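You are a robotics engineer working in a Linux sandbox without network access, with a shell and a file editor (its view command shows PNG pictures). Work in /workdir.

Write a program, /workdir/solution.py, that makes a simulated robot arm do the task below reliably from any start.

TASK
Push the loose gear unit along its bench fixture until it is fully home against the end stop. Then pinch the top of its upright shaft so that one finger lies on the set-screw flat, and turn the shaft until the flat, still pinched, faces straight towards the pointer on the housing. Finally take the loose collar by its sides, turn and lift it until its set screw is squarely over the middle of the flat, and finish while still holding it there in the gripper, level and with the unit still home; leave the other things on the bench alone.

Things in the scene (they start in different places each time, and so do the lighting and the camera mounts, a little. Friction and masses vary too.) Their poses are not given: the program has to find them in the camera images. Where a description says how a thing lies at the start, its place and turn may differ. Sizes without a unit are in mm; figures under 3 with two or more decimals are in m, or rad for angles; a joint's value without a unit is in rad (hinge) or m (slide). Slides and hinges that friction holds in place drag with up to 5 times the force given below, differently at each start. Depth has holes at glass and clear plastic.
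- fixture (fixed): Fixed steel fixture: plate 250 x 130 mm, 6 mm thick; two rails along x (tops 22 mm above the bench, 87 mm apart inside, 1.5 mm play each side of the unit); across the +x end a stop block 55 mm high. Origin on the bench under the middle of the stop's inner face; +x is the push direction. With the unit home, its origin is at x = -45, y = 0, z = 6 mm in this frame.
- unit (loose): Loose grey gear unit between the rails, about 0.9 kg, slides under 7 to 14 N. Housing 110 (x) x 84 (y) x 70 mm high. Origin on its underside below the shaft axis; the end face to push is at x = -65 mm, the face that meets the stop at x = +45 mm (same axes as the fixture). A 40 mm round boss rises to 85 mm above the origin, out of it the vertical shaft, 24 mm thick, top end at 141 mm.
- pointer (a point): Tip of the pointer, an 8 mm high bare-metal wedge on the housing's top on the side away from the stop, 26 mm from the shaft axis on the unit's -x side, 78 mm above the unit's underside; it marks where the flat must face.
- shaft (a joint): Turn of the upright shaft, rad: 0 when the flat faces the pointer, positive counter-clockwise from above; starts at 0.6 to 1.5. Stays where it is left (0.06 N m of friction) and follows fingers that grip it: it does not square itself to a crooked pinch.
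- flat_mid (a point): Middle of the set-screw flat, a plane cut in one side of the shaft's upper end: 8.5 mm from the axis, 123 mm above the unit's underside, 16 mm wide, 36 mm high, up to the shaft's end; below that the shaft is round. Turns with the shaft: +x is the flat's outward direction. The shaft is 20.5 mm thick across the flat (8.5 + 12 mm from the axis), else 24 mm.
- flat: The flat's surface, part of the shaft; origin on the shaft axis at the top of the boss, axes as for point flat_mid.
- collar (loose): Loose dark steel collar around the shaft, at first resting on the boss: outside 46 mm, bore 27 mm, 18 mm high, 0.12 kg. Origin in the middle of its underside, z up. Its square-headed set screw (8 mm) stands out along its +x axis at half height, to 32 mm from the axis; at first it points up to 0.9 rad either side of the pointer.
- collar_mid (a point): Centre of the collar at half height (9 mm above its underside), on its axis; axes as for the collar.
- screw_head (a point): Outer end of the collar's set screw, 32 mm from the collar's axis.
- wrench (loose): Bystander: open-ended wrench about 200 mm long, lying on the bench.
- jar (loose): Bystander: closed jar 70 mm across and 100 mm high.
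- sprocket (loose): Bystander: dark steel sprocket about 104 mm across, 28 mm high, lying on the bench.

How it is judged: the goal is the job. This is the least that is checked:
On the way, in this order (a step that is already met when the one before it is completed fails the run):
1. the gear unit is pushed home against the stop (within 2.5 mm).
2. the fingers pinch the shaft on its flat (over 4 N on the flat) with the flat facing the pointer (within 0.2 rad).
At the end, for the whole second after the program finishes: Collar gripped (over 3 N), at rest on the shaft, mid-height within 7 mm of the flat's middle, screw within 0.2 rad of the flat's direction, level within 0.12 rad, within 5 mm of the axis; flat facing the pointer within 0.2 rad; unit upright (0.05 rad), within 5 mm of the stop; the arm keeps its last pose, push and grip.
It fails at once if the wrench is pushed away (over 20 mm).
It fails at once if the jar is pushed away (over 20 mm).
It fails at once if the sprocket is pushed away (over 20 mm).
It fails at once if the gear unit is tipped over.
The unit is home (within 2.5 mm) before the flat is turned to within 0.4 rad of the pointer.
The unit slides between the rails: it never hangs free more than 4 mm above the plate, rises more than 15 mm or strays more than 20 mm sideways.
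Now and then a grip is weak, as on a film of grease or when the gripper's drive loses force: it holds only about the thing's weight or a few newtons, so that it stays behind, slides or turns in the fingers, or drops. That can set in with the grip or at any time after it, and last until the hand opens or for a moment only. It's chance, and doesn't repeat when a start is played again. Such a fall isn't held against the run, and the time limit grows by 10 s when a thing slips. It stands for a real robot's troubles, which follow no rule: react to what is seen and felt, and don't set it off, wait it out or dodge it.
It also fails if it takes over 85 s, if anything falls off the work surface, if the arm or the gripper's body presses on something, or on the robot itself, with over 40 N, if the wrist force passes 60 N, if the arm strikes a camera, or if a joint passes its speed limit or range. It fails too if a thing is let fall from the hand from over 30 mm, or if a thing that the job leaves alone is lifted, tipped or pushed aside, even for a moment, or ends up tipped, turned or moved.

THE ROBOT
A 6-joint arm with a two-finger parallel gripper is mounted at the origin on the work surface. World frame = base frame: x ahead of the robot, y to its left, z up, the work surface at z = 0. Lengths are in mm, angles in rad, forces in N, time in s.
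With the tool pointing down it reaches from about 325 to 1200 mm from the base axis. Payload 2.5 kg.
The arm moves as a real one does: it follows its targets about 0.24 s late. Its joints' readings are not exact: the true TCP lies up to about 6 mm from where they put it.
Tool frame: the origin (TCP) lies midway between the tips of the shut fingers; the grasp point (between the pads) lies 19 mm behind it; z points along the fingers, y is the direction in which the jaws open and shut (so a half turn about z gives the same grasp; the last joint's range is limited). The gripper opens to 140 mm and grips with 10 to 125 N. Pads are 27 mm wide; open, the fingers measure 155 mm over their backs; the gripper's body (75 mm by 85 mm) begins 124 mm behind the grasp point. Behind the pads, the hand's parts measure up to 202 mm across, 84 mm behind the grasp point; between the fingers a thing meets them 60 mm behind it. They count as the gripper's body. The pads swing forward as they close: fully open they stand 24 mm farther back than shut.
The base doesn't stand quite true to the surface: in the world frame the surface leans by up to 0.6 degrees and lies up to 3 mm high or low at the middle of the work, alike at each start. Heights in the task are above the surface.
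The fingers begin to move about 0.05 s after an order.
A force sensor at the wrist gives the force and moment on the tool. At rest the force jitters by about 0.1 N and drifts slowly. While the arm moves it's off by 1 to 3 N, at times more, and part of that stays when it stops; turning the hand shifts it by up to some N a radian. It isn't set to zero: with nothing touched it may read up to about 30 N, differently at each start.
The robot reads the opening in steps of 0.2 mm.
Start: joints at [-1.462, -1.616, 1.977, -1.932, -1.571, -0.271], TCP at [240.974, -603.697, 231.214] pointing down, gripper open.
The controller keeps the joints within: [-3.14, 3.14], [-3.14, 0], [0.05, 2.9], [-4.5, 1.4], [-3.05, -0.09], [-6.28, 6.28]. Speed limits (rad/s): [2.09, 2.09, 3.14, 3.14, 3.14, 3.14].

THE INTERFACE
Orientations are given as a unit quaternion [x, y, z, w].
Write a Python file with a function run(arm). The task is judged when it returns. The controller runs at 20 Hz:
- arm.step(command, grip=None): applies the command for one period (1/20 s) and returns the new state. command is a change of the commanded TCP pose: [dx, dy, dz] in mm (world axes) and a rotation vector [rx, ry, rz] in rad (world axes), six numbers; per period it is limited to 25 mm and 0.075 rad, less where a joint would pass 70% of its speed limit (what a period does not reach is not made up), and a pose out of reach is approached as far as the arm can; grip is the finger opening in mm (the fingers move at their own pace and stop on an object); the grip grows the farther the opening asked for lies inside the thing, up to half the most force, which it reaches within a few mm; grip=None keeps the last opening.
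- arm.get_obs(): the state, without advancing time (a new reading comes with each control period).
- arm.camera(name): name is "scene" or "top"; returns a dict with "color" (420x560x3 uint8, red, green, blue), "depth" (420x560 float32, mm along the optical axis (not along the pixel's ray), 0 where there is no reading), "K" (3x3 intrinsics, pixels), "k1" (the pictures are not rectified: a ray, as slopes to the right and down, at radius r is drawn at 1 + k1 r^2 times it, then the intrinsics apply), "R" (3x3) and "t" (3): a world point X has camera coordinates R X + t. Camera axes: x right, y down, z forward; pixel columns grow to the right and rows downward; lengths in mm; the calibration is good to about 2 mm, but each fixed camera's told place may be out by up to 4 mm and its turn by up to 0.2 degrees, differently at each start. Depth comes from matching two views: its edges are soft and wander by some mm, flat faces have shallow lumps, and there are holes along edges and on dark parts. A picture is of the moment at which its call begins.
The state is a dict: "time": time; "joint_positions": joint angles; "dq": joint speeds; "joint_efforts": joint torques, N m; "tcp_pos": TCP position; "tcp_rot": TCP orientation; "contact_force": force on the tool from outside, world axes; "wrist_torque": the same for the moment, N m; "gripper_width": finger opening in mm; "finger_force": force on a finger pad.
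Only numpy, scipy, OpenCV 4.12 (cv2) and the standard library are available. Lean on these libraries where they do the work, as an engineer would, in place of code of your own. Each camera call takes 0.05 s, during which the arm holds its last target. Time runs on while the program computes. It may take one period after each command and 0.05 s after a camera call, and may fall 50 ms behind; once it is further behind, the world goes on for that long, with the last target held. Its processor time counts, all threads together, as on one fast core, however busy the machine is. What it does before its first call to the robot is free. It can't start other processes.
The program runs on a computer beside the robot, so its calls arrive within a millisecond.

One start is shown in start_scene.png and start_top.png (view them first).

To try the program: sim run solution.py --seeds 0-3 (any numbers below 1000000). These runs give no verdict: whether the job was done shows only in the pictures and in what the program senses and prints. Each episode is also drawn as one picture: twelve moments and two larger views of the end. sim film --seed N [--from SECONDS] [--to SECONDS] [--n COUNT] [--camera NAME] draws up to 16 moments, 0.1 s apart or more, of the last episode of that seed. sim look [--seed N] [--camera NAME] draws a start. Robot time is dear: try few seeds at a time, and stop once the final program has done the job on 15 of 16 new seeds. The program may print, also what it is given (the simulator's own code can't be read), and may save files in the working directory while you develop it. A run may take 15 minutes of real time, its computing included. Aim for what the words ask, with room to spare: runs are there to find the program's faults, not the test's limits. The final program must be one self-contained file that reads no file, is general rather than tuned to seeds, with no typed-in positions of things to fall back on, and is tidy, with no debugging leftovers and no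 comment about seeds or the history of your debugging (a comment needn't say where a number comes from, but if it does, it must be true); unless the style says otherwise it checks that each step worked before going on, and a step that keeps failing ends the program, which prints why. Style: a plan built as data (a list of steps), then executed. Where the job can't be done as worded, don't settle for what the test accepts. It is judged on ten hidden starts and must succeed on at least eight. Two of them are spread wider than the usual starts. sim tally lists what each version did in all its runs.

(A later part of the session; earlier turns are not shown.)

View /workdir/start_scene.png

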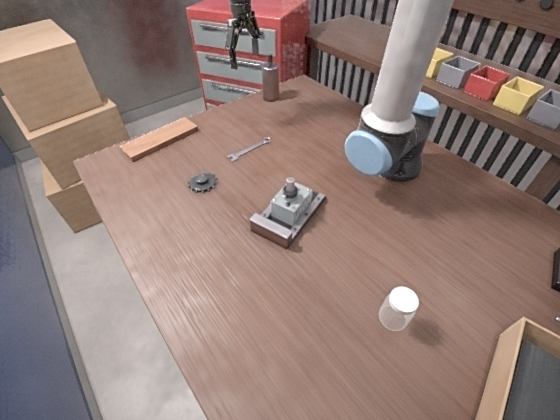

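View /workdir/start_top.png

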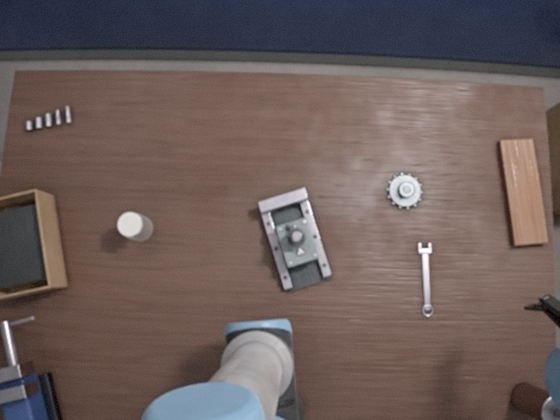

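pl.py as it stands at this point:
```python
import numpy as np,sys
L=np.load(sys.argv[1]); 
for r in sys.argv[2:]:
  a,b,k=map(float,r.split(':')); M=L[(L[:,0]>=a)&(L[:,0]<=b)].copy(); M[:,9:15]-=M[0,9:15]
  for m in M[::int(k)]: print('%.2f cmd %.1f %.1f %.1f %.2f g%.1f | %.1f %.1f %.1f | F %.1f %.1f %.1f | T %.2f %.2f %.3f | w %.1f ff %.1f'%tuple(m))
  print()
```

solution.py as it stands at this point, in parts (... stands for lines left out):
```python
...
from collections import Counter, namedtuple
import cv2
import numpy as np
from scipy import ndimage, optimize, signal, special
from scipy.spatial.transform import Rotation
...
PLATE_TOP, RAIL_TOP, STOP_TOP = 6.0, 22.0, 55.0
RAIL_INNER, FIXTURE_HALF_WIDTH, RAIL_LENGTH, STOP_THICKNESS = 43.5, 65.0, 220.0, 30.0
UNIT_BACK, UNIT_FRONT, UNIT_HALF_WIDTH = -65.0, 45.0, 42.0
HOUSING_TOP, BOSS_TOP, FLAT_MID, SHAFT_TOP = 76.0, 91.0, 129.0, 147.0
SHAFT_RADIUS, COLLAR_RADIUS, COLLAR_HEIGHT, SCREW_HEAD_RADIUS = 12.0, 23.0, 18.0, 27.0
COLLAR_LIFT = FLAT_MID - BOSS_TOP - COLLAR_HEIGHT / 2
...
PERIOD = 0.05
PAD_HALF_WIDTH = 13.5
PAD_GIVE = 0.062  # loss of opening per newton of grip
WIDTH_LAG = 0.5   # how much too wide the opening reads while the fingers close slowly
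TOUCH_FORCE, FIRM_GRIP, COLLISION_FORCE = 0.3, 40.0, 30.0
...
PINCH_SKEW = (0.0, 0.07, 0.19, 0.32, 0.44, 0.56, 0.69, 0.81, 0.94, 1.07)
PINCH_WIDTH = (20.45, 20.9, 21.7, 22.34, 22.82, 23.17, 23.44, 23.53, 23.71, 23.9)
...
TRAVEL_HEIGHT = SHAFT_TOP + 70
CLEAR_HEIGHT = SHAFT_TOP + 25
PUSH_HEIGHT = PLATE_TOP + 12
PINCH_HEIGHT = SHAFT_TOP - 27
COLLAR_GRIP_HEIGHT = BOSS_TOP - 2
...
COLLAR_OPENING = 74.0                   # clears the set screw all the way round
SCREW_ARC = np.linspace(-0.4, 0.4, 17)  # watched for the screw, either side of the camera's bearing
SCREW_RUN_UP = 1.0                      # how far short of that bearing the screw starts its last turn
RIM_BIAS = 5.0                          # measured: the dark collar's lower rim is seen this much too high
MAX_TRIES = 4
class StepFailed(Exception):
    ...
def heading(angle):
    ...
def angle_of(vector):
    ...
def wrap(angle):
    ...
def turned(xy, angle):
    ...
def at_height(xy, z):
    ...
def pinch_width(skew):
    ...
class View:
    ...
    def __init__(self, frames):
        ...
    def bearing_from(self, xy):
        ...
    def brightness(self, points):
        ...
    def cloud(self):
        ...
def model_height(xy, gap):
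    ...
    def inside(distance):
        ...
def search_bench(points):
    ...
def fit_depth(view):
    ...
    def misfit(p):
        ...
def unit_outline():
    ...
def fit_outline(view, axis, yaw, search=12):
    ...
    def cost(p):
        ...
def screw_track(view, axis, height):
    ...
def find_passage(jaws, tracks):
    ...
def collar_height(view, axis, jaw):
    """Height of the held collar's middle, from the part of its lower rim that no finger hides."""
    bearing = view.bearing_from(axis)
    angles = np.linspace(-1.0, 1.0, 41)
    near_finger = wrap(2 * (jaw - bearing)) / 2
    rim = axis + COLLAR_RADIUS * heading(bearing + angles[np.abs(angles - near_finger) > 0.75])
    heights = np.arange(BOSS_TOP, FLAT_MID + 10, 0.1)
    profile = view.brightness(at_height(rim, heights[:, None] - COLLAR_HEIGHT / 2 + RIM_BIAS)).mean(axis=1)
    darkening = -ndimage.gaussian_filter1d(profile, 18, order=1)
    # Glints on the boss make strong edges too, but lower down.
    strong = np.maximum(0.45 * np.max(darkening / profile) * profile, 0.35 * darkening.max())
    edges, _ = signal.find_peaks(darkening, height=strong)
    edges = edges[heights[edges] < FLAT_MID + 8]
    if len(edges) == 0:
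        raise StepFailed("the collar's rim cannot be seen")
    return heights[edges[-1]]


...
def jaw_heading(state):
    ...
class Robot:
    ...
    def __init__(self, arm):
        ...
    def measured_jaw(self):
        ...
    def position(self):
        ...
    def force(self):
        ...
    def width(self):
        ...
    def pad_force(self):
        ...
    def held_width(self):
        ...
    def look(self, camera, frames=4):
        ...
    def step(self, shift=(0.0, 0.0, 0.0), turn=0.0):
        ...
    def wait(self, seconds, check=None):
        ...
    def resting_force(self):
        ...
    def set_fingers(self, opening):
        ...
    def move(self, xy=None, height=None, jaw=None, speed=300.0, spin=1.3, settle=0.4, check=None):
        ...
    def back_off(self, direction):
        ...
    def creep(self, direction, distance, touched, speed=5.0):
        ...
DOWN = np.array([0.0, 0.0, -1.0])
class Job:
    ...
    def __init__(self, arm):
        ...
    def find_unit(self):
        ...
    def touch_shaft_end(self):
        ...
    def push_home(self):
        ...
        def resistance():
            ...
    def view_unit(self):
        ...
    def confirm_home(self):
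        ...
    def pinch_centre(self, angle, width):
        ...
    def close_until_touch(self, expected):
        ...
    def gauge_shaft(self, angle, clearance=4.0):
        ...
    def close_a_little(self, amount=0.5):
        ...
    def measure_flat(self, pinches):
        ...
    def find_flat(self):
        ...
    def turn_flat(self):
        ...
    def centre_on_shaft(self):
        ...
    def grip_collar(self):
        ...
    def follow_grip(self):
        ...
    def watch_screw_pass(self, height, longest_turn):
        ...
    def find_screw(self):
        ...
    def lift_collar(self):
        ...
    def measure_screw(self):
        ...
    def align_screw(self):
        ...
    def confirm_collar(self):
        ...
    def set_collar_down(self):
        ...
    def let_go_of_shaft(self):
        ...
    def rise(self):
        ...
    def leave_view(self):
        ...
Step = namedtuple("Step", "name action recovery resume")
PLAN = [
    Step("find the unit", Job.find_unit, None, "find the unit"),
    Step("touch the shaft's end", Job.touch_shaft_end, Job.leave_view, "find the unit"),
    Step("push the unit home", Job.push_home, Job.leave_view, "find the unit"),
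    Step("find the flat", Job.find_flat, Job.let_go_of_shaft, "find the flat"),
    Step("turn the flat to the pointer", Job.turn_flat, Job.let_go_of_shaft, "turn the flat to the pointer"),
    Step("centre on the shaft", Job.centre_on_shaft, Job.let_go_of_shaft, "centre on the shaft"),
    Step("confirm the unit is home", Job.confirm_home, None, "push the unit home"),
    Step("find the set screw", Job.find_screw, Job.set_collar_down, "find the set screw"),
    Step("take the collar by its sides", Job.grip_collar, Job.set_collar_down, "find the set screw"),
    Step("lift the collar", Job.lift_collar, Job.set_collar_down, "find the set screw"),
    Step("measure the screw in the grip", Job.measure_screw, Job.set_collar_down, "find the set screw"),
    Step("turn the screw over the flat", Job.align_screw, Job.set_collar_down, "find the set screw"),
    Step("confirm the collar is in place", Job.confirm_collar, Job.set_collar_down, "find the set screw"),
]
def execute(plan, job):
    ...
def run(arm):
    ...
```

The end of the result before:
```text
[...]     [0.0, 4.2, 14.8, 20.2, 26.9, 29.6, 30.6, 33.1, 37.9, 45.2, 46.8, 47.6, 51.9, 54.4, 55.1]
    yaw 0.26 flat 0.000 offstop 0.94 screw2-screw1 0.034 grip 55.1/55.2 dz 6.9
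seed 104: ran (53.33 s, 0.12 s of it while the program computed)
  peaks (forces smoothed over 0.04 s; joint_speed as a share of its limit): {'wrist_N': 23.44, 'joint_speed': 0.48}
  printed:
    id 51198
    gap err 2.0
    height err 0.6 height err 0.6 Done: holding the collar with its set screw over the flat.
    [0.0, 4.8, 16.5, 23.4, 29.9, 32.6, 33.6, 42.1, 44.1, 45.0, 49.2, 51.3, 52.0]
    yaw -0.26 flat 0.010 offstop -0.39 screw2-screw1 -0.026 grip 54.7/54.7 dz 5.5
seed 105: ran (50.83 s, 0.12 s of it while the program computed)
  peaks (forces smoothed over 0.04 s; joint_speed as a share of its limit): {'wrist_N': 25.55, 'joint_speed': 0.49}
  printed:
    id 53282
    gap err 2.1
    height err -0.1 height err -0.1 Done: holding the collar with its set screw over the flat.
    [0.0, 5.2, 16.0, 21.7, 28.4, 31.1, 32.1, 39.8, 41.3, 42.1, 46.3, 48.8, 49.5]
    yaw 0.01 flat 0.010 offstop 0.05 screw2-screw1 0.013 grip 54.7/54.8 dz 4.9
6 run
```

```bash
cd /workdir; sed -i 's/heights\[edges\] < FLAT_MID + 8/heights[edges] < FLAT_MID + 5/' solution.py
cat > br.py <<'E'
def disturb(job):
    r=job.robot; job.find_screw(); job.grip_collar(); r.move(height=COLLAR_GRIP_HEIGHT+1,settle=0); r.move(jaw=job.yaw+WHERE-np.pi/2); r.set_fingers(74)
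    job.screw_seen=False; job.screw_heading=job.yaw
def unhome(job):
    if 'u' in REC: return
    REC['u']=1; r=job.robot; r.set_fingers(19); job.axis=job.axis-4*heading(job.yaw); r.move(job.axis,speed=10); r.set_fingers(30)
E
(cat solution.py dev.py br.py; echo 'WHERE=np.pi+.6;PLAN.insert(7,_wrap(Step("d",disturb,Job.set_collar_down,"d")))') > t.py; sim run t.py --seeds 106 | grep -v drawn
(cat solution.py dev.py br.py; echo 'WHERE=1.35;PLAN.insert(7,_wrap(Step("d",disturb,Job.set_collar_down,"d")))') > t.py; sim run t.py --seeds 107 | grep -v drawn
(cat solution.py dev.py br.py; echo 'PLAN.insert(6,_wrap(Step("d",unhome,None,"d")))') > t.py; sim run t.py --seeds 108 | grep -v drawn
sed -n '/^class Job/,$p' solution.py; awk 'length>120' solution.py
```

```text
seed 106: ran (72.2 s, 0.15 s of it while the program computed)
  peaks (forces smoothed over 0.04 s; joint_speed as a share of its limit): {'wrist_N': 20.84, 'joint_speed': 0.41}
  printed:
    id 52120
    gap err -1.1
    [t=48.5] Trying again to find the set screw: the grip on the collar changed from 48 to 2 N
    height err -0.5 height err -0.5 Done: holding the collar with its set screw over the flat.
    [0.0, 4.3, 15.0, 23.0, 28.9, 31.6, 32.6, 44.0, 48.5, 59.5, 62.9, 63.8, 68.0, 70.2, 70.9]
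    yaw -0.03 flat 0.015 offstop 0.05 screw2-screw1 -0.036 grip 54.9/54.8 dz 6.2
1 run
seed 107: ran (74.03 s, 0.12 s of it while the program computed)
  peaks (forces smoothed over 0.04 s; joint_speed as a share of its limit): {'wrist_N': 21.84, 'joint_speed': 0.45}
  printed:
    id 51209
    gap err 1.2
    [t=47.0] Trying again to find the set screw: a finger closed on the set screw
    height err -3.7 height err -3.6 Done: holding the collar with its set screw over the flat.
    [0.0, 4.7, 15.9, 23.6, 29.8, 32.5, 33.5, 44.9, 47.0, 60.4, 64.4, 65.3, 69.6, 72.0, 72.7]
    yaw 0.17 flat -0.005 offstop 0.26 screw2-screw1 0.013 grip 55.0/54.9 dz 5.7
1 run
seed 108: ran (82.2 s, 0.15 s of it while the program computed)
  peaks (forces smoothed over 0.04 s; joint_speed as a share of its limit): {'wrist_N': 28.76, 'joint_speed': 0.42}
  printed:
    id 57663
    gap err -0.2
    [t=35.4] Trying again to confirm the unit is home: the unit has come 4.0 mm off the stop
    gap err 0.1
    height err 1.7 height err 1.7 Done: holding the collar with its set screw over the flat.
    [0.0, 4.8, 16.8, 23.8, 30.2, 33.0, 34.4, 35.4, 47.6, 55.3, 60.5, 63.1, 63.1, 64.2, 71.5, 73.0, 73.8, 78.0, 80.2, 80.9]
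    yaw -0.10 flat 0.005 offstop 0.06 screw2-screw1 0.024 grip 54.7/54.7 dz 5.4
1 run
class Job:
    """The steps of the job and what they have learnt. Each raises StepFailed if its check fails."""

    def __init__(self, arm):
        self.robot = Robot(arm)
        self.parking = self.robot.target[:2]  # where the hand is out of the cameras' way
        self.axis = None            # the shaft's axis in the arm's coordinates
        self.yaw = None             # heading of the push direction
        self.gap = None             # distance from the unit to the stop
        self.seen_home = None       # the shaft's axis in the scene camera straight after the push
        self.seen_axis = None       # the same at the latest look
        self.camera_bearing = None  # heading from the shaft to the scene camera
        self.flat = 1.0             # best estimate of the flat's turn from the pointer
        self.screw_heading = None   # best estimate of where the set screw points
        self.screw_seen = False     # whether that estimate rests on a sighting
        self.screw_in_grip = None   # turn of the set screw from the jaw line
        self.grip = None            # pad force on the collar
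        self.grip_band = None       # a greater change of it means that the collar has shifted

    # The unit.

    def find_unit(self):
        view = self.robot.look("top")
        axis, yaw, self.gap, error = fit_depth(view)
        if error > 8.0:
            raise StepFailed(f"nothing on the bench fits the unit (height error {error:.0f} mm)")
        self.axis, outline_yaw = fit_outline(view, axis, yaw)
        self.yaw = np.mean([yaw, outline_yaw, fit_outline(self.robot.look("scene"), axis, yaw)[1]])

    def touch_shaft_end(self):
        robot = self.robot
        robot.opening = 0.0
        robot.move(self.axis, TRAVEL_HEIGHT, self.yaw + np.pi / 2, speed=450.0, settle=0)
        robot.move(height=SHAFT_TOP + 13, settle=0.5)
        contact = robot.creep(DOWN, 30.0, lambda: robot.pad_force > TOUCH_FORCE, speed=6.0)
        if contact is None:
            raise StepFailed("the shaft's end is not where it was seen")
        robot.bench_level = contact[2] - SHAFT_TOP

    def push_home(self):
        robot, forward = self.robot, heading(self.yaw)
        along = at_height(forward, 0.0)
        standoff, run_up, slow_zone = PAD_HALF_WIDTH - UNIT_BACK, 16.0, 9.0
        robot.move(height=CLEAR_HEIGHT, settle=0.1)
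        robot.move(self.axis - (standoff + run_up) * forward, jaw=self.yaw + np.pi / 2, settle=0)
        robot.set_fingers(0.0)
        robot.move(height=PUSH_HEIGHT, speed=180.0, settle=0.5)
        rest = robot.resting_force()

        def resistance():
            return (rest - robot.force) @ along

        start = robot.creep(along, 2 * run_up, lambda: robot.pad_force > TOUCH_FORCE or resistance() > 5.0,
                            speed=15.0 if self.gap > slow_zone else 6.0)
        if start is None:
            raise StepFailed("the fingers did not meet the unit")
        drag = [0.0]
        while (robot.target - start) @ along < self.gap - slow_zone and drag[-1] < 22.0:
            robot.step(along * 20.0 * PERIOD)
            drag.append(resistance())
        seated = max(np.median(drag) + 7.0, 12.0)
        end = robot.creep(along, 2 * slow_zone + 4, lambda: resistance() > seated, speed=4.0)
        reached = robot.position if end is None else end
        self.axis = reached[:2] + standoff * forward
        self.gap -= (reached - start) @ along
        robot.move(reached[:2] - 12.0 * forward, settle=0)
        robot.move(height=TRAVEL_HEIGHT, settle=0)
        if end is None or self.gap > 7.0:
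            raise StepFailed(f"the stop was not felt where it was seen ({self.gap:.0f} mm to go)")
        self.gap = 0.0
        self.seen_home = self.view_unit()

    def view_unit(self):
        """Raise the hand out of the way and find the shaft's axis in the scene camera."""
        self.robot.move(self.axis, TRAVEL_HEIGHT, settle=0.3)
        view = self.robot.look("scene")
        axis, _ = fit_outline(view, self.axis, self.yaw, search=16)
        self.camera_bearing = view.bearing_from(axis)
        return axis

    def confirm_home(self):
        self.robot.set_fingers(40.0)
        self.seen_axis = self.view_unit()
        self.screw_heading = self.yaw
        self.gap = (self.seen_home - self.seen_axis) @ heading(self.yaw)
        if self.gap > 2.0:
            raise StepFailed(f"the unit has come {self.gap:.1f} mm off the stop")

    # The shaft.

    def pinch_centre(self, angle, width):
        """Middle of a pinch of this width with one finger `angle` round from the pointer."""
        return self.axis + (SHAFT_RADIUS - width / 2) * heading(self.yaw + angle)

    def close_until_touch(self, expected):
        """Close slowly until a finger touches. Returns the opening then and the force along the jaw line."""
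        robot = self.robot
        forces = [robot.resting_force()] * 3
        while robot.pad_force < TOUCH_FORCE:
            self.close_a_little(1.2 if robot.opening > expected + 6 else 0.5)
            forces.append(robot.force)
        opening = robot.held_width - WIDTH_LAG
        self.close_a_little()
        push = (forces[-1] + robot.force) / 2 - np.mean(forces[-6:-2], axis=0)
        return opening, push[:2] @ heading(robot.jaw)

    def gauge_shaft(self, angle, clearance=4.0):
        """Width of a light pinch at `angle`. The finger that touches first corrects the axis."""
        robot, across = self.robot, heading(self.yaw + angle)
        expected = pinch_width(angle - self.flat)
        robot.opening = 2 * SHAFT_RADIUS + clearance + 4
        for _ in range(MAX_TRIES):
            robot.move(self.pinch_centre(angle, expected), PINCH_HEIGHT, self.yaw + angle, speed=150.0, settle=0.25)
            robot.opening = expected + clearance
            first_touch, push = self.close_until_touch(expected)
            if first_touch < max(expected + 2.0, 2 * SHAFT_RADIUS + 0.7):
                break
            self.axis = self.axis + np.sign(push) * (first_touch - expected) / 2 * across
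            robot.opening, clearance = first_touch + 4, 5.0
        else:
            raise StepFailed("the fingers could not be centred on the shaft")
        while robot.pad_force < 5.0 and robot.opening > robot.width - 2.0:
            self.close_a_little()
        widths = [robot.held_width]
        self.close_a_little()
        width = np.mean([*widths, robot.held_width])
        side = np.clip(push / 0.6, -1, 1)
        self.axis = self.axis + (side * max(first_touch - width, 0.0) / 2 + (width - expected) / 2) * across
        robot.set_fingers(2 * SHAFT_RADIUS + 6)
        return width

    def close_a_little(self, amount=0.5):
        if self.robot.opening < SHAFT_RADIUS:
            raise StepFailed("the shaft is not between the fingers")
        self.robot.opening -= amount
        self.robot.step()

    def measure_flat(self, pinches):
        """Add to the (angle, width) pinches until there is one close by on either side of the flat."""
        candidates = np.arange(-0.6, 2.2, 0.005)
        for _ in range(7):
            skews = np.array([])
            if pinches:
                angles, widths = np.transpose(pinches)
                misfit = np.sum((pinch_width(candidates[:, None] - angles) - widths) ** 2, axis=1)
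                self.flat = candidates[np.argmin(misfit + 0.02 * (candidates - self.flat) ** 2)]
                skews = angles - self.flat
            missing = [skew for skew in (-0.22, 0.22) if not np.any(np.abs(skews - skew) < 0.16)]
            if not missing:
                return
            angle = self.flat + missing[0]
            pinches.append((angle, self.gauge_shaft(angle)))
        raise StepFailed("the pinches do not agree on where the flat is")

    def find_flat(self):
        self.robot.opening = 60.0
        self.robot.move(self.axis, CLEAR_HEIGHT, self.yaw + np.pi / 2, settle=0)
        self.robot.set_fingers(60.0)
        self.measure_flat([(np.pi / 2, self.gauge_shaft(np.pi / 2, clearance=26.0))])

    def turn_flat(self):
        robot, thickness = self.robot, pinch_width(0.0)
        robot.move(self.pinch_centre(self.flat, thickness), jaw=self.yaw + self.flat)
        robot.set_fingers(thickness + 2)
        robot.set_fingers(thickness - 5)
        if abs(robot.held_width - thickness) < 1.0:
            for angle in np.linspace(self.flat, 0.0, int(abs(self.flat) / 0.04) + 2)[1:]:
                shift = self.pinch_centre(angle, thickness) - robot.target[:2]
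                robot.step(at_height(shift, 0.0), self.yaw + angle - robot.jaw)
            robot.wait(0.6)
            self.flat = 0.0
        grip = robot.pad_force
        robot.set_fingers(2 * SHAFT_RADIUS + 6)
        self.measure_flat([])
        if abs(self.flat) > 0.06:
            raise StepFailed(f"the flat is {self.flat:.2f} rad from the pointer")
        if grip < FIRM_GRIP:
            raise StepFailed(f"the pinch on the flat was weak ({grip:.0f} N)")

    def centre_on_shaft(self):
        width = self.gauge_shaft(-np.pi / 2)
        if abs(width - 2 * SHAFT_RADIUS) > 1.0:
            raise StepFailed(f"the shaft measures {width:.1f} mm across its round sides")

    # The collar.

    def grip_collar(self):
        """Grip the collar on the boss so that the screw should stand midway between the fingers."""
        robot, size = self.robot, 2 * COLLAR_RADIUS
        self.screw_in_grip = np.pi / 2
        jaw = self.camera_bearing + wrap(self.screw_heading - self.camera_bearing) - self.screw_in_grip
        robot.opening = COLLAR_OPENING
        robot.move(self.axis, COLLAR_GRIP_HEIGHT, jaw, speed=200.0)
        robot.set_fingers(size + 12)
        while robot.opening > size + 2 and robot.pad_force < 5.0:
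            self.close_a_little(2.0)
        robot.wait(0.1)
        if robot.pad_force > 5.0:
            self.screw_heading, self.screw_seen = jaw, False
            raise StepFailed("a finger closed on the set screw")
        robot.set_fingers(size - 6)
        robot.wait(0.15)
        self.grip, self.grip_band = robot.pad_force, 4.0
        if self.grip < FIRM_GRIP or abs(robot.held_width - size) > 2.0:
            raise StepFailed(f"no firm grip on the collar ({self.grip:.0f} N at {robot.held_width:.1f} mm)")

    def follow_grip(self):
        """Check that the grip has held, and keep track of the screw while it does."""
        robot = self.robot
        if abs(robot.pad_force - self.grip) > self.grip_band:
            raise StepFailed(f"the grip on the collar changed from {self.grip:.0f} to {robot.pad_force:.0f} N")
        self.screw_heading = robot.measured_jaw + self.screw_in_grip

    def watch_screw_pass(self, height, longest_turn):
        """Turn the held collar until its screw has passed the scene camera, and note the screw's place."""
        robot, jaws, tracks = self.robot, [], []
        last_jaw = robot.jaw + longest_turn
        while robot.jaw < last_jaw:
            robot.step(turn=0.07)
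            self.follow_grip()
            jaws.append(robot.measured_jaw - self.camera_bearing)
            tracks.append(screw_track(robot.look("scene", frames=1), self.seen_axis, height))
            passage = find_passage(np.maximum.accumulate(jaws), tracks)
            if passage is not None:
                self.screw_in_grip, self.screw_seen = -passage, True
                self.follow_grip()
                return
        # A different grip next time, in case the screw is hidden against a finger.
        self.screw_heading, self.screw_seen = self.screw_heading + 0.4, False
        raise StepFailed("the set screw was not seen to turn with the hand")

    def find_screw(self):
        """Unless it is known, find the screw by turning the collar just off the boss; then let go."""
        if self.screw_seen:
            return
        robot = self.robot
        self.grip_collar()
        robot.move(height=COLLAR_GRIP_HEIGHT + 1, settle=0)
        robot.move(jaw=self.camera_bearing - np.pi - 0.15, settle=0.2, check=self.follow_grip)
        self.watch_screw_pass(BOSS_TOP + 1 + COLLAR_HEIGHT / 2, 2 * np.pi + 0.5)
        robot.move(height=COLLAR_GRIP_HEIGHT, settle=0.2, check=self.follow_grip)
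        robot.set_fingers(COLLAR_OPENING)

    def lift_collar(self):
        self.robot.move(height=COLLAR_GRIP_HEIGHT + COLLAR_LIFT, speed=50.0, settle=0.1, check=self.follow_grip)
        self.grip, self.grip_band = self.robot.pad_force, 1.0

    def measure_screw(self):
        jaw = self.camera_bearing - SCREW_RUN_UP - self.screw_in_grip
        self.robot.move(jaw=jaw, settle=0.25, check=self.follow_grip)
        self.watch_screw_pass(FLAT_MID, 2 * SCREW_RUN_UP + 0.4)

    def align_screw(self):
        jaw = self.yaw + np.pi + self.flat - self.screw_in_grip
        self.robot.move(jaw=jaw, spin=1.0, settle=0.6, check=self.follow_grip)

    def confirm_collar(self):
        """Check in the picture that the collar is at the flat's middle and is not creeping down."""
        robot, errors = self.robot, []
        for pause in (0.3, PERIOD):
            errors.append(collar_height(robot.look("scene"), self.seen_axis, robot.jaw) - FLAT_MID)
            robot.wait(pause, check=self.follow_grip)
        if errors[1] < -4.0 or errors[1] < errors[0] - 1.0:
            raise StepFailed(f"the collar has slid in the fingers (seen {-errors[1]:.1f} mm low)")

    # Ways back from a failed step.

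    def set_collar_down(self):
        """Lower the collar onto the boss, if it is still held, and open the fingers."""
        robot = self.robot
        robot.wait(0.2)
        rest = robot.resting_force()
        drop = robot.target[2] - robot.bench_level - COLLAR_GRIP_HEIGHT
        robot.creep(DOWN, drop, lambda: robot.pad_force < TOUCH_FORCE or robot.force[2] - rest[2] > 6.0, speed=10.0)
        robot.set_fingers(COLLAR_OPENING)

    def let_go_of_shaft(self):
        self.robot.set_fingers(2 * SHAFT_RADIUS + 8)

    def rise(self):
        self.robot.move(height=TRAVEL_HEIGHT)

    def leave_view(self):
        self.rise()
        self.robot.move(self.parking)


# -------------------------------------------------------------------- plan

# When `action` fails, `recovery` is run and the plan goes on from the step named `resume`.
Step = namedtuple("Step", "name action recovery resume")

PLAN = [
    Step("find the unit", Job.find_unit, None, "find the unit"),
    Step("touch the shaft's end", Job.touch_shaft_end, Job.leave_view, "find the unit"),
    Step("push the unit home", Job.push_home, Job.leave_view, "find the unit"),
    Step("find the flat", Job.find_flat, Job.let_go_of_shaft, "find the flat"),
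    Step("turn the flat to the pointer", Job.turn_flat, Job.let_go_of_shaft, "turn the flat to the pointer"),
    Step("centre on the shaft", Job.centre_on_shaft, Job.let_go_of_shaft, "centre on the shaft"),
    Step("confirm the unit is home", Job.confirm_home, None, "push the unit home"),
    Step("find the set screw", Job.find_screw, Job.set_collar_down, "find the set screw"),
    Step("take the collar by its sides", Job.grip_collar, Job.set_collar_down, "find the set screw"),
    Step("lift the collar", Job.lift_collar, Job.set_collar_down, "find the set screw"),
    Step("measure the screw in the grip", Job.measure_screw, Job.set_collar_down, "find the set screw"),
    Step("turn the screw over the flat", Job.align_screw, Job.set_collar_down, "find the set screw"),
    Step("confirm the collar is in place", Job.confirm_collar, Job.set_collar_down, "find the set screw"),
]


def execute(plan, job):
    names, failures, index = [step.name for step in plan], Counter(), 0
    while index < len(plan):
        step = plan[index]
        try:
            step.action(job)
            index += 1
        except StepFailed as reason:
            failures[step.name] += 1
            if failures[step.name] == MAX_TRIES:
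                raise StepFailed(f"could not {step.name} in {MAX_TRIES} tries: {reason}") from None
            print(f"Trying again to {step.name}: {reason}")
            if step.recovery:
                step.recovery(job)
            index = names.index(step.resume)


def run(arm):
    try:
        execute(PLAN, Job(arm))
    except StepFailed as reason:
        print(f"Stopped: {reason}")
    else:
        print("Done: holding the collar with its set screw over the flat.")
```

```bash
cd /workdir; python3 v4.py 51209 57663 57301 43991| grep -v sweep; python3 -c "
import cv2;a=cv2.imread('a.png');cv2.imwrite('a.png',cv2.resize(cv2.hconcat([a[i*244:i*244+240,:200] for i in range(4)]),None,fx=2,fy=2))"
```

View /workdir/a.png

```text
51209 0.8264167608345003 [149. 153. 157. 163. 167. 169. 170. 168. 167. 169. 172. 175. 177. 169. 154. 127.  96.  78.  69.  67.  69.  71.  73.  74.]
51209 0.8264167608345003 [149. 153. 158. 164. 168. 170. 171. 169. 168. 170. 173. 176. 177. 169. 154. 127.  96.  78.  70.  68.  68.  70.  73.  74.]
57663 0.4364164623885345 [169. 174. 183. 194. 204. 213. 218. 220. 220. 218. 215. 211. 208. 206. 203. 196. 185. 166. 144. 124. 106.  98.  97. 101.]
57663 0.4364164623885345 [169. 174. 183. 194. 204. 213. 218. 220. 220. 218. 215. 211. 208. 207. 203. 196. 184. 166. 145. 124. 107.  98.  96. 100.]
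57301 0.1802293015901708 [133. 135. 138. 143. 147. 150. 151. 151. 150. 150. 151. 152. 154. 156. 154. 150. 138. 123. 106.  89.  77.  70.  67.  67.]
57301 0.1802293015901708 [133. 136. 139. 143. 147. 150. 151. 152. 151. 151. 152. 153. 154. 156. 154. 150. 139. 124. 108.  93.  80.  72.  70.  70.]
43991 0.8293800114290057 [149. 156. 157. 152. 143. 131. 124. 125. 128. 134. 140. 147. 154. 156. 151. 133. 106.  69.  40.  25.  20.  23.  31.  39.]
43991 0.8293800114290057 [149. 156. 157. 152. 143. 131. 124. 125. 128. 134. 140. 147. 153. 156. 151. 134. 106.  70.  40.  25.  20.  23.  31.  39.]
```

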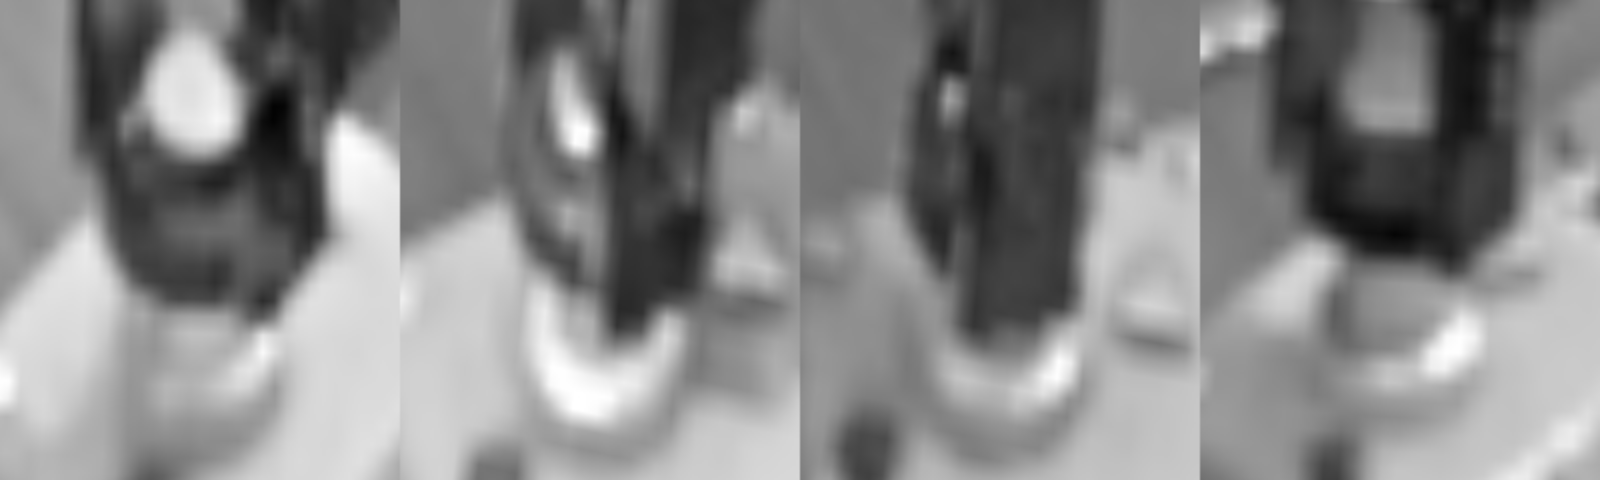

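```bash
cd /workdir; python3 pl.py data/log51209.npy 64.1:72.5:4 | sed 's/| [^F|]*| F/| F/'; python3 - <<'E'
s=open('solution.py').read()
def rep(a,b):
    global s
    assert s.count(a)==1,(a,s.count(a)); s=s.replace(a,b)
rep('''        for _ in range(MAX_TRIES):
            robot.move(self.pinch''','''        for attempt in range(MAX_TRIES):
            robot.move(self.pinch''')
rep('''            self.axis = self.axis + np.sign(push) * (first_touch - expected) / 2 * across
''','''            # If one shift did not do it, the flat is not where it was thought: allow for the full diameter.
            excess = first_touch - (expected if attempt == 0 else 2 * SHAFT_RADIUS)
            self.axis = self.axis + np.sign(push) * excess / 2 * across
''')
rep('''        widths = [robot.held_width]
        self.close_a_little()
        width = np.mean([*widths, robot.held_width])
''','''        width = robot.held_width
        self.close_a_little()
        width = (width + robot.held_width) / 2
''')
rep('''    def rise(self):
        self.robot.move(height=TRAVEL_HEIGHT)

    def leave_view(self):
        self.rise()
''','''    def leave_view(self):
        self.robot.move(height=TRAVEL_HEIGHT)
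''')
open('solution.py','w').write(s)
E
cat > br2.py <<'E'
_s2=Robot.step
def step2(r,*a,**k):
    if 15<r.opening<16 and REC.get('k',0)<10:
        REC['k']=REC.get('k',0)+1
        if REC['k']==10: r.opening=23.8
    _s2(r,*a,**k)
Robot.step=step2
_vu=Job.view_unit
def vu(job):
    a=_vu(job); v=job.robot.look('scene'); v.depths=None; pickle.dump((v.__dict__,a,job.yaw),open('data/vu.pkl','wb')); return a
Job.view_unit=vu
E
cat solution.py dev.py br2.py > t.py; sim run t.py --seeds 107 | grep -v drawn
```

```text
64.12 cmd 571.0 3.4 94.7 0.07 g48.0 | F 0.0 0.0 0.0 | T 0.00 0.00 0.000 | w 47.9 ff 0.0
64.33 cmd 571.0 3.4 94.7 0.07 g40.0 | F -0.8 0.3 6.7 | T 0.14 0.32 0.008 | w 42.1 ff 55.1
64.53 cmd 571.0 3.4 96.5 0.07 g40.0 | F 0.7 -0.2 3.7 | T 0.01 -0.18 0.016 | w 42.1 ff 55.0
64.72 cmd 571.0 3.4 105.5 0.07 g40.0 | F 1.0 0.4 -2.2 | T -0.02 0.00 -0.029 | w 42.1 ff 54.9
64.92 cmd 571.0 3.4 115.2 0.07 g40.0 | F -0.0 -0.7 -1.1 | T 0.02 -0.00 0.014 | w 42.1 ff 54.9
65.12 cmd 571.0 3.4 123.1 0.07 g40.0 | F 0.2 -0.5 -1.7 | T 0.00 0.02 -0.004 | w 42.1 ff 54.9
65.33 cmd 571.0 3.4 123.7 0.06 g40.0 | F 0.2 -0.0 -1.3 | T -0.01 0.01 -0.007 | w 42.1 ff 54.9
65.53 cmd 571.0 3.4 123.7 -0.16 g40.0 | F 0.5 -0.7 -0.9 | T 0.00 -0.01 0.025 | w 42.1 ff 54.9
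65.72 cmd 571.0 3.4 123.7 -0.41 g40.0 | F -0.1 -0.5 -1.3 | T 0.04 -0.05 0.046 | w 42.1 ff 54.9
65.92 cmd 571.0 3.4 123.7 -0.67 g40.0 | F -0.7 -0.8 -2.6 | T 0.04 -0.13 0.103 | w 42.1 ff 54.8
66.12 cmd 571.0 3.4 123.7 -0.93 g40.0 | F 0.0 -0.4 -1.9 | T 0.07 -0.19 0.188 | w 42.1 ff 54.8
66.33 cmd 571.0 3.4 123.7 -1.19 g40.0 | F 0.2 0.5 -2.4 | T 0.07 -0.28 0.260 | w 42.1 ff 54.8
66.53 cmd 571.0 3.4 123.7 -1.45 g40.0 | F 1.2 -0.3 -1.9 | T -0.01 -0.47 0.330 | w 42.1 ff 54.9
66.72 cmd 571.0 3.4 123.7 -1.66 g40.0 | F 0.5 -1.5 -1.3 | T -0.37 -0.97 0.395 | w 42.1 ff 54.9
66.92 cmd 571.0 3.4 123.7 -1.68 g40.0 | F 0.2 -1.4 -1.0 | T -0.48 -0.94 0.407 | w 42.1 ff 54.9
67.17 cmd 571.0 3.4 123.7 -1.54 g40.0 | F 0.2 -1.5 -1.6 | T -0.60 -0.73 0.410 | w 42.1 ff 54.9
67.58 cmd 571.0 3.4 123.7 -1.26 g40.0 | F 0.2 -0.0 -2.4 | T -0.07 -0.44 0.403 | w 42.1 ff 54.9
67.97 cmd 571.0 3.4 123.7 -0.98 g40.0 | F -0.1 0.4 -1.1 | T 0.04 -0.34 0.332 | w 42.1 ff 54.9
68.38 cmd 571.0 3.4 123.7 -0.70 g40.0 | F -0.2 -0.1 -1.7 | T 0.05 -0.25 0.250 | w 42.1 ff 55.0
68.78 cmd 571.0 3.4 123.7 -0.42 g40.0 | F -1.1 -0.2 -2.1 | T 0.09 -0.19 0.205 | w 42.1 ff 55.0
69.17 cmd 571.0 3.4 123.7 -0.14 g40.0 | F -1.2 -0.0 -1.7 | T 0.04 -0.09 0.078 | w 42.1 ff 55.0
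69.58 cmd 571.0 3.4 123.7 0.14 g40.0 | F -0.8 -0.0 -2.1 | T -0.00 -0.02 0.011 | w 42.1 ff 55.0
69.83 cmd 571.0 3.4 123.7 0.27 g40.0 | F 0.1 0.9 -0.9 | T -0.00 0.02 -0.011 | w 42.1 ff 55.0
70.03 cmd 571.0 3.4 123.7 0.46 g40.0 | F 0.3 0.6 -1.9 | T 0.04 0.08 -0.051 | w 42.1 ff 55.0
70.22 cmd 571.0 3.4 123.7 0.66 g40.0 | F -1.3 1.8 -2.3 | T 0.32 0.30 -0.050 | w 42.1 ff 55.0
70.42 cmd 571.0 3.4 123.7 0.86 g40.0 | F -0.2 1.3 -1.1 | T 0.15 0.34 -0.110 | w 42.1 ff 55.0
70.62 cmd 571.0 3.4 123.7 1.06 g40.0 | F -0.8 2.1 -1.9 | T 0.14 0.57 -0.113 | w 42.1 ff 55.0
70.83 cmd 571.0 3.4 123.7 1.25 g40.0 | F 1.0 1.2 -2.9 | T -0.02 0.30 -0.105 | w 42.1 ff 55.0
71.03 cmd 571.0 3.4 123.7 1.45 g40.0 | F -0.2 0.0 -1.5 | T -0.08 0.29 -0.096 | w 42.1 ff 55.0
71.22 cmd 571.0 3.4 123.7 1.65 g40.0 | F -1.9 -0.9 -2.1 | T -0.69 0.61 -0.080 | w 42.1 ff 55.0
71.42 cmd 571.0 3.4 123.7 1.72 g40.0 | F -1.8 -0.8 -1.7 | T -0.85 0.48 -0.065 | w 42.1 ff 55.0
71.62 cmd 571.0 3.4 123.7 1.72 g40.0 | F -1.1 -0.9 -1.7 | T -0.89 0.40 -0.056 | w 42.1 ff 55.0
71.83 cmd 571.0 3.4 123.7 1.72 g40.0 | F -1.1 -1.0 -1.4 | T -0.91 0.41 -0.041 | w 42.1 ff 55.0
72.22 cmd 571.0 3.4 123.7 1.72 g40.0 | F -0.8 -1.1 -1.4 | T -0.92 0.43 -0.048 | w 42.1 ff 55.0
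72.42 cmd 571.0 3.4 123.7 1.72 g40.0 | F -0.8 -1.1 -1.5 | T -0.92 0.43 -0.048 | w 42.1 ff 55.0

seed 107: ran (62.32 s, 0.12 s of it while the program computed)
  peaks (forces smoothed over 0.04 s; joint_speed as a share of its limit): {'wrist_N': 21.93, 'joint_speed': 0.45}
  printed:
    id 51209
    gap err 1.2
    [t=32.5] Trying again to turn the flat to the pointer: the flat is 0.69 rad from the pointer
    height err -0.6 height err -0.5 Done: holding the collar with its set screw over the flat.
    [0.0, 4.7, 15.9, 23.8, 32.5, 38.6, 41.3, 42.3, 51.0, 52.8, 53.6, 57.8, 60.3, 61.0]
    yaw 0.17 flat 0.000 offstop -0.06 screw2-screw1 0.023 grip 55.0/54.9 dz 5.7
1 run
```

```bash
cd /workdir; python3 - <<'E'
s=open('solution.py').read()
def rep(a,b):
    global s
    assert s.count(a)==1,(a,s.count(a)); s=s.replace(a,b)
rep("errors[1] < -4.0","errors[1] < -4.5")
rep('''mm low)")
''','''mm low)")
        print(f"Unit {self.gap:+.1f} mm from home, flat {self.flat:+.2f} rad from the pointer, "
              f"collar {errors[1]:+.1f} mm from the flat's middle, gripped with {robot.pad_force:.0f} N.")
''')
open('solution.py','w').write(s)
E
sim run solution.py --seeds 2000-2007 | grep -v drawn
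```

```text
seed 2000: ran (53.4 s, 0.15 s of it while the program computed)
  peaks (forces smoothed over 0.04 s; joint_speed as a share of its limit): {'wrist_N': 18.93, 'joint_speed': 0.5}
  printed:
    Unit +0.2 mm from home, flat +0.01 rad from the pointer, collar -1.0 mm from the flat's middle, gripped with 55 N.
    Done: holding the collar with its set screw over the flat.
seed 2001: ran (52.05 s, 0.15 s of it while the program computed)
  peaks (forces smoothed over 0.04 s; joint_speed as a share of its limit): {'wrist_N': 12.52, 'joint_speed': 0.46}
  printed:
    Unit +1.0 mm from home, flat -0.00 rad from the pointer, collar -0.4 mm from the flat's middle, gripped with 55 N.
    Done: holding the collar with its set screw over the flat.
seed 2002: ran (57.56 s, 0.16 s of it while the program computed)
  peaks (forces smoothed over 0.04 s; joint_speed as a share of its limit): {'wrist_N': 19.03, 'joint_speed': 0.45}
  printed:
    Trying again to measure the screw in the grip: the grip on the collar changed from 55 to 34 N
    Unit +0.2 mm from home, flat +0.01 rad from the pointer, collar +0.6 mm from the flat's middle, gripped with 62 N.
    Done: holding the collar with its set screw over the flat.
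seed 2003: ran (53.76 s, 0.16 s of it while the program computed)
  peaks (forces smoothed over 0.04 s; joint_speed as a share of its limit): {'wrist_N': 19.36, 'joint_speed': 0.51}
  printed:
    Unit +0.2 mm from home, flat +0.00 rad from the pointer, collar -0.7 mm from the flat's middle, gripped with 55 N.
    Done: holding the collar with its set screw over the flat.
seed 2004: ran (49.18 s, 0.12 s of it while the program computed)
  peaks (forces smoothed over 0.04 s; joint_speed as a share of its limit): {'wrist_N': 19.11, 'joint_speed': 0.4}
  printed:
    Unit +0.3 mm from home, flat +0.01 rad from the pointer, collar -0.5 mm from the flat's middle, gripped with 55 N.
    Done: holding the collar with its set screw over the flat.
seed 2005: ran (53.19 s, 0.14 s of it while the program computed)
  peaks (forces smoothed over 0.04 s; joint_speed as a share of its limit): {'wrist_N': 23.39, 'joint_speed': 0.45}
  printed:
    Unit +1.2 mm from home, flat +0.00 rad from the pointer, collar -0.1 mm from the flat's middle, gripped with 55 N.
    Done: holding the collar with its set screw over the flat.
seed 2006: ran (54.35 s, 0.15 s of it while the program computed)
  peaks (forces smoothed over 0.04 s; joint_speed as a share of its limit): {'wrist_N': 21.91, 'joint_speed': 0.5}
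  printed:
    Trying again to find the set screw: the grip on the collar changed from 48 to 13 N
    Unit -0.1 mm from home, flat +0.01 rad from the pointer, collar -0.0 mm from the flat's middle, gripped with 55 N.
    Done: holding the collar with its set screw over the flat.
seed 2007: ran (53.08 s, 0.13 s of it while the program computed)
  peaks (forces smoothed over 0.04 s; joint_speed as a share of its limit): {'wrist_N': 23.32, 'joint_speed': 0.46}
  printed:
    Trying again to find the set screw: the grip on the collar changed from 62 to 31 N
    Unit +0.4 mm from home, flat +0.00 rad from the pointer, collar -0.8 mm from the flat's middle, gripped with 55 N.
    Done: holding the collar with its set screw over the flat.
8 run
```

```bash
cd /workdir; sim run solution.py --seeds 2008-2015 | grep -v drawn; sim tally | tail -30; python3 - <<'E'
import cv2,glob,numpy as np
T=[]
for s in range(2000,2016):
    a=cv2.imread(sorted(glob.glob(f'pics/film_*_{s}.png'))[-1]); t=cv2.resize(a[780:1010,770:1000],None,fx=2,fy=2,interpolation=cv2.INTER_CUBIC); cv2.putText(t,str(s),(5,450),0,.7,(0,255,255),2); T.append(t)
cv2.imwrite('a.png',np.vstack([np.hstack(T[i:i+4]) for i in range(0,16,4)]))
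E
```

View /workdir/a.png

```text
seed 2008: ran (51.99 s, 0.14 s of it while the program computed)
  peaks (forces smoothed over 0.04 s; joint_speed as a share of its limit): {'wrist_N': 21.9, 'joint_speed': 0.53}
  printed:
    Unit +0.0 mm from home, flat +0.01 rad from the pointer, collar +1.3 mm from the flat's middle, gripped with 55 N.
    Done: holding the collar with its set screw over the flat.
seed 2009: ran (52.14 s, 0.14 s of it while the program computed)
  peaks (forces smoothed over 0.04 s; joint_speed as a share of its limit): {'wrist_N': 24.59, 'joint_speed': 0.41}
  printed:
    Unit +0.1 mm from home, flat +0.00 rad from the pointer, collar +0.9 mm from the flat's middle, gripped with 55 N.
    Done: holding the collar with its set screw over the flat.
seed 2010: ran (51.41 s, 0.16 s of it while the program computed)
  peaks (forces smoothed over 0.04 s; joint_speed as a share of its limit): {'wrist_N': 24.41, 'joint_speed': 0.44}
  printed:
    Unit -0.3 mm from home, flat +0.01 rad from the pointer, collar +1.1 mm from the flat's middle, gripped with 55 N.
    Done: holding the collar with its set screw over the flat.
seed 2011: ran (55.23 s, 0.13 s of it while the program computed)
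  peaks (forces smoothed over 0.04 s; joint_speed as a share of its limit): {'wrist_N': 23.12, 'joint_speed': 0.42}
  printed:
    Trying again to find the set screw: no firm grip on the collar (34 N at 45.3 mm)
    Unit -0.1 mm from home, flat +0.00 rad from the pointer, collar +3.3 mm from the flat's middle, gripped with 58 N.
    Done: holding the collar with its set screw over the flat.
seed 2012: ran (51.89 s, 0.14 s of it while the program computed)
  peaks (forces smoothed over 0.04 s; joint_speed as a share of its limit): {'wrist_N': 22.24, 'joint_speed': 0.41}
  printed:
    Unit +0.1 mm from home, flat +0.01 rad from the pointer, collar +1.7 mm from the flat's middle, gripped with 55 N.
    Done: holding the collar with its set screw over the flat.
seed 2013: ran (52.7 s, 0.15 s of it while the program computed)
  peaks (forces smoothed over 0.04 s; joint_speed as a share of its limit): {'wrist_N': 17.27, 'joint_speed': 0.41}
  printed:
    Unit +0.1 mm from home, flat -0.00 rad from the pointer, collar +0.1 mm from the flat's middle, gripped with 55 N.
    Done: holding the collar with its set screw over the flat.
seed 2014: ran (50.59 s, 0.14 s of it while the program computed)
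  peaks (forces smoothed over 0.04 s; joint_speed as a share of its limit): {'wrist_N': 22.74, 'joint_speed': 0.43}
  printed:
    Unit +0.2 mm from home, flat +0.01 rad from the pointer, collar +0.5 mm from the flat's middle, gripped with 55 N.
    Done: holding the collar with its set screw over the flat.
seed 2015: ran (53.51 s, 0.16 s of it while the program computed)
  peaks (forces smoothed over 0.04 s; joint_speed as a share of its limit): {'wrist_N': 19.95, 'joint_speed': 0.4}
  printed:
    Trying again to find the set screw: no firm grip on the collar (34 N at 45.3 mm)
    Unit +0.3 mm from home, flat +0.00 rad from the pointer, collar -0.4 mm from the flat's middle, gripped with 55 N.
    Done: holding the collar with its set screw over the flat.
8 run
versions 1-3: 17 runs
version 4, t.py: 2 runs, on seeds 2-3; peak wrist force 36 N, highest fall 0 mm, largest shift of a thing to be left alone 0 mm
version 5, t.py: 3 runs, on seeds 6-8; peak wrist force 23 N, highest fall 0 mm, largest shift of a thing to be left alone 0 mm
version 6, t.py: 4 runs, on seeds 9-12; peak wrist force 22 N, highest fall 0 mm, largest shift of a thing to be left alone 0 mm
version 7, t.py: 4 runs, on seeds 9-12; peak wrist force 22 N, highest fall 0 mm, largest shift of a thing to be left alone 0 mm
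version 8, t.py: 4 runs, on seeds 20-23; peak wrist force 72 N, highest fall 0 mm, largest shift of a thing to be left alone 0 mm
version 9, t.py: 4 runs, on seeds 22-25; peak wrist force 26 N, highest fall 0 mm, largest shift of a thing to be left alone 0 mm
version 10, t.py: 6 runs, on seeds 100-105; peak wrist force 26 N, highest fall 0 mm, largest shift of a thing to be left alone 0 mm
version 11, t.py: 1 runs, on seeds 106; peak wrist force 21 N, highest fall 0 mm, largest shift of a thing to be left alone 0 mm
version 12, t.py: 1 runs, on seeds 107; peak wrist force 22 N, highest fall 0 mm, largest shift of a thing to be left alone 0 mm
version 13, t.py: 1 runs, on seeds 108; peak wrist force 29 N, highest fall 0 mm, largest shift of a thing to be left alone 0 mm
version 14, t.py: 1 runs, on seeds 107; peak wrist force 22 N, highest fall 0 mm, largest shift of a thing to be left alone 0 mm
version 15, solution.py as it stands: 16 runs, on seeds 2000-2015; peak wrist force 25 N, highest fall 6 mm, largest shift of a thing to be left alone 0 mm
```

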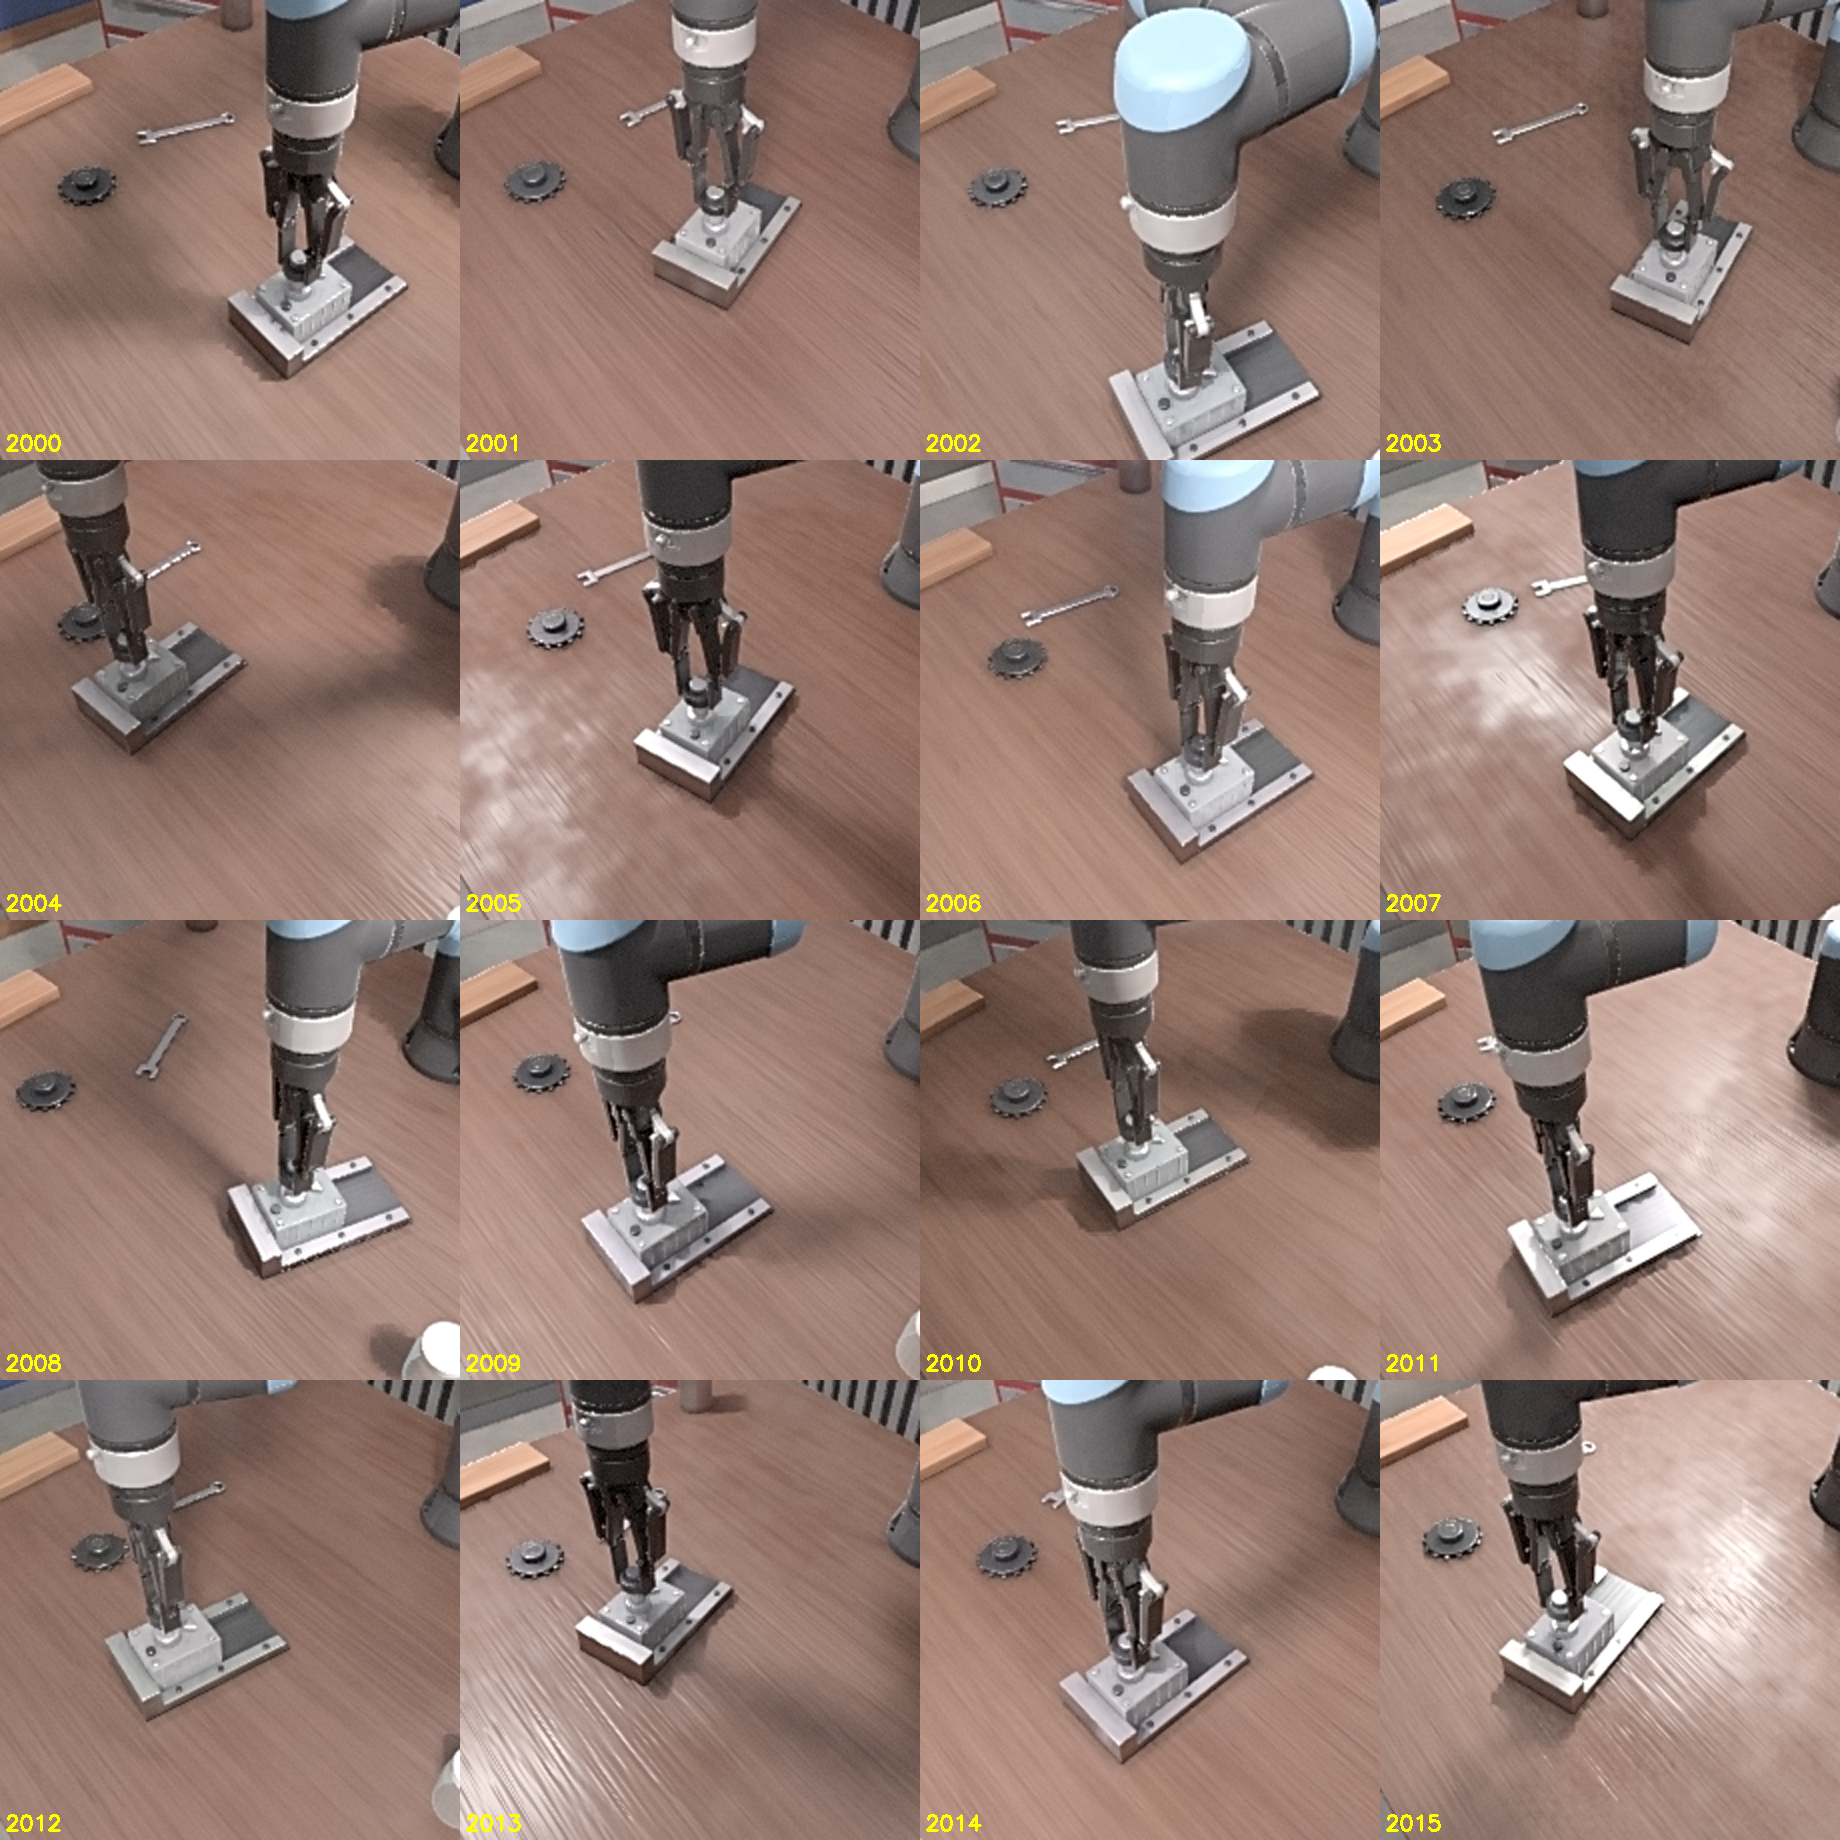

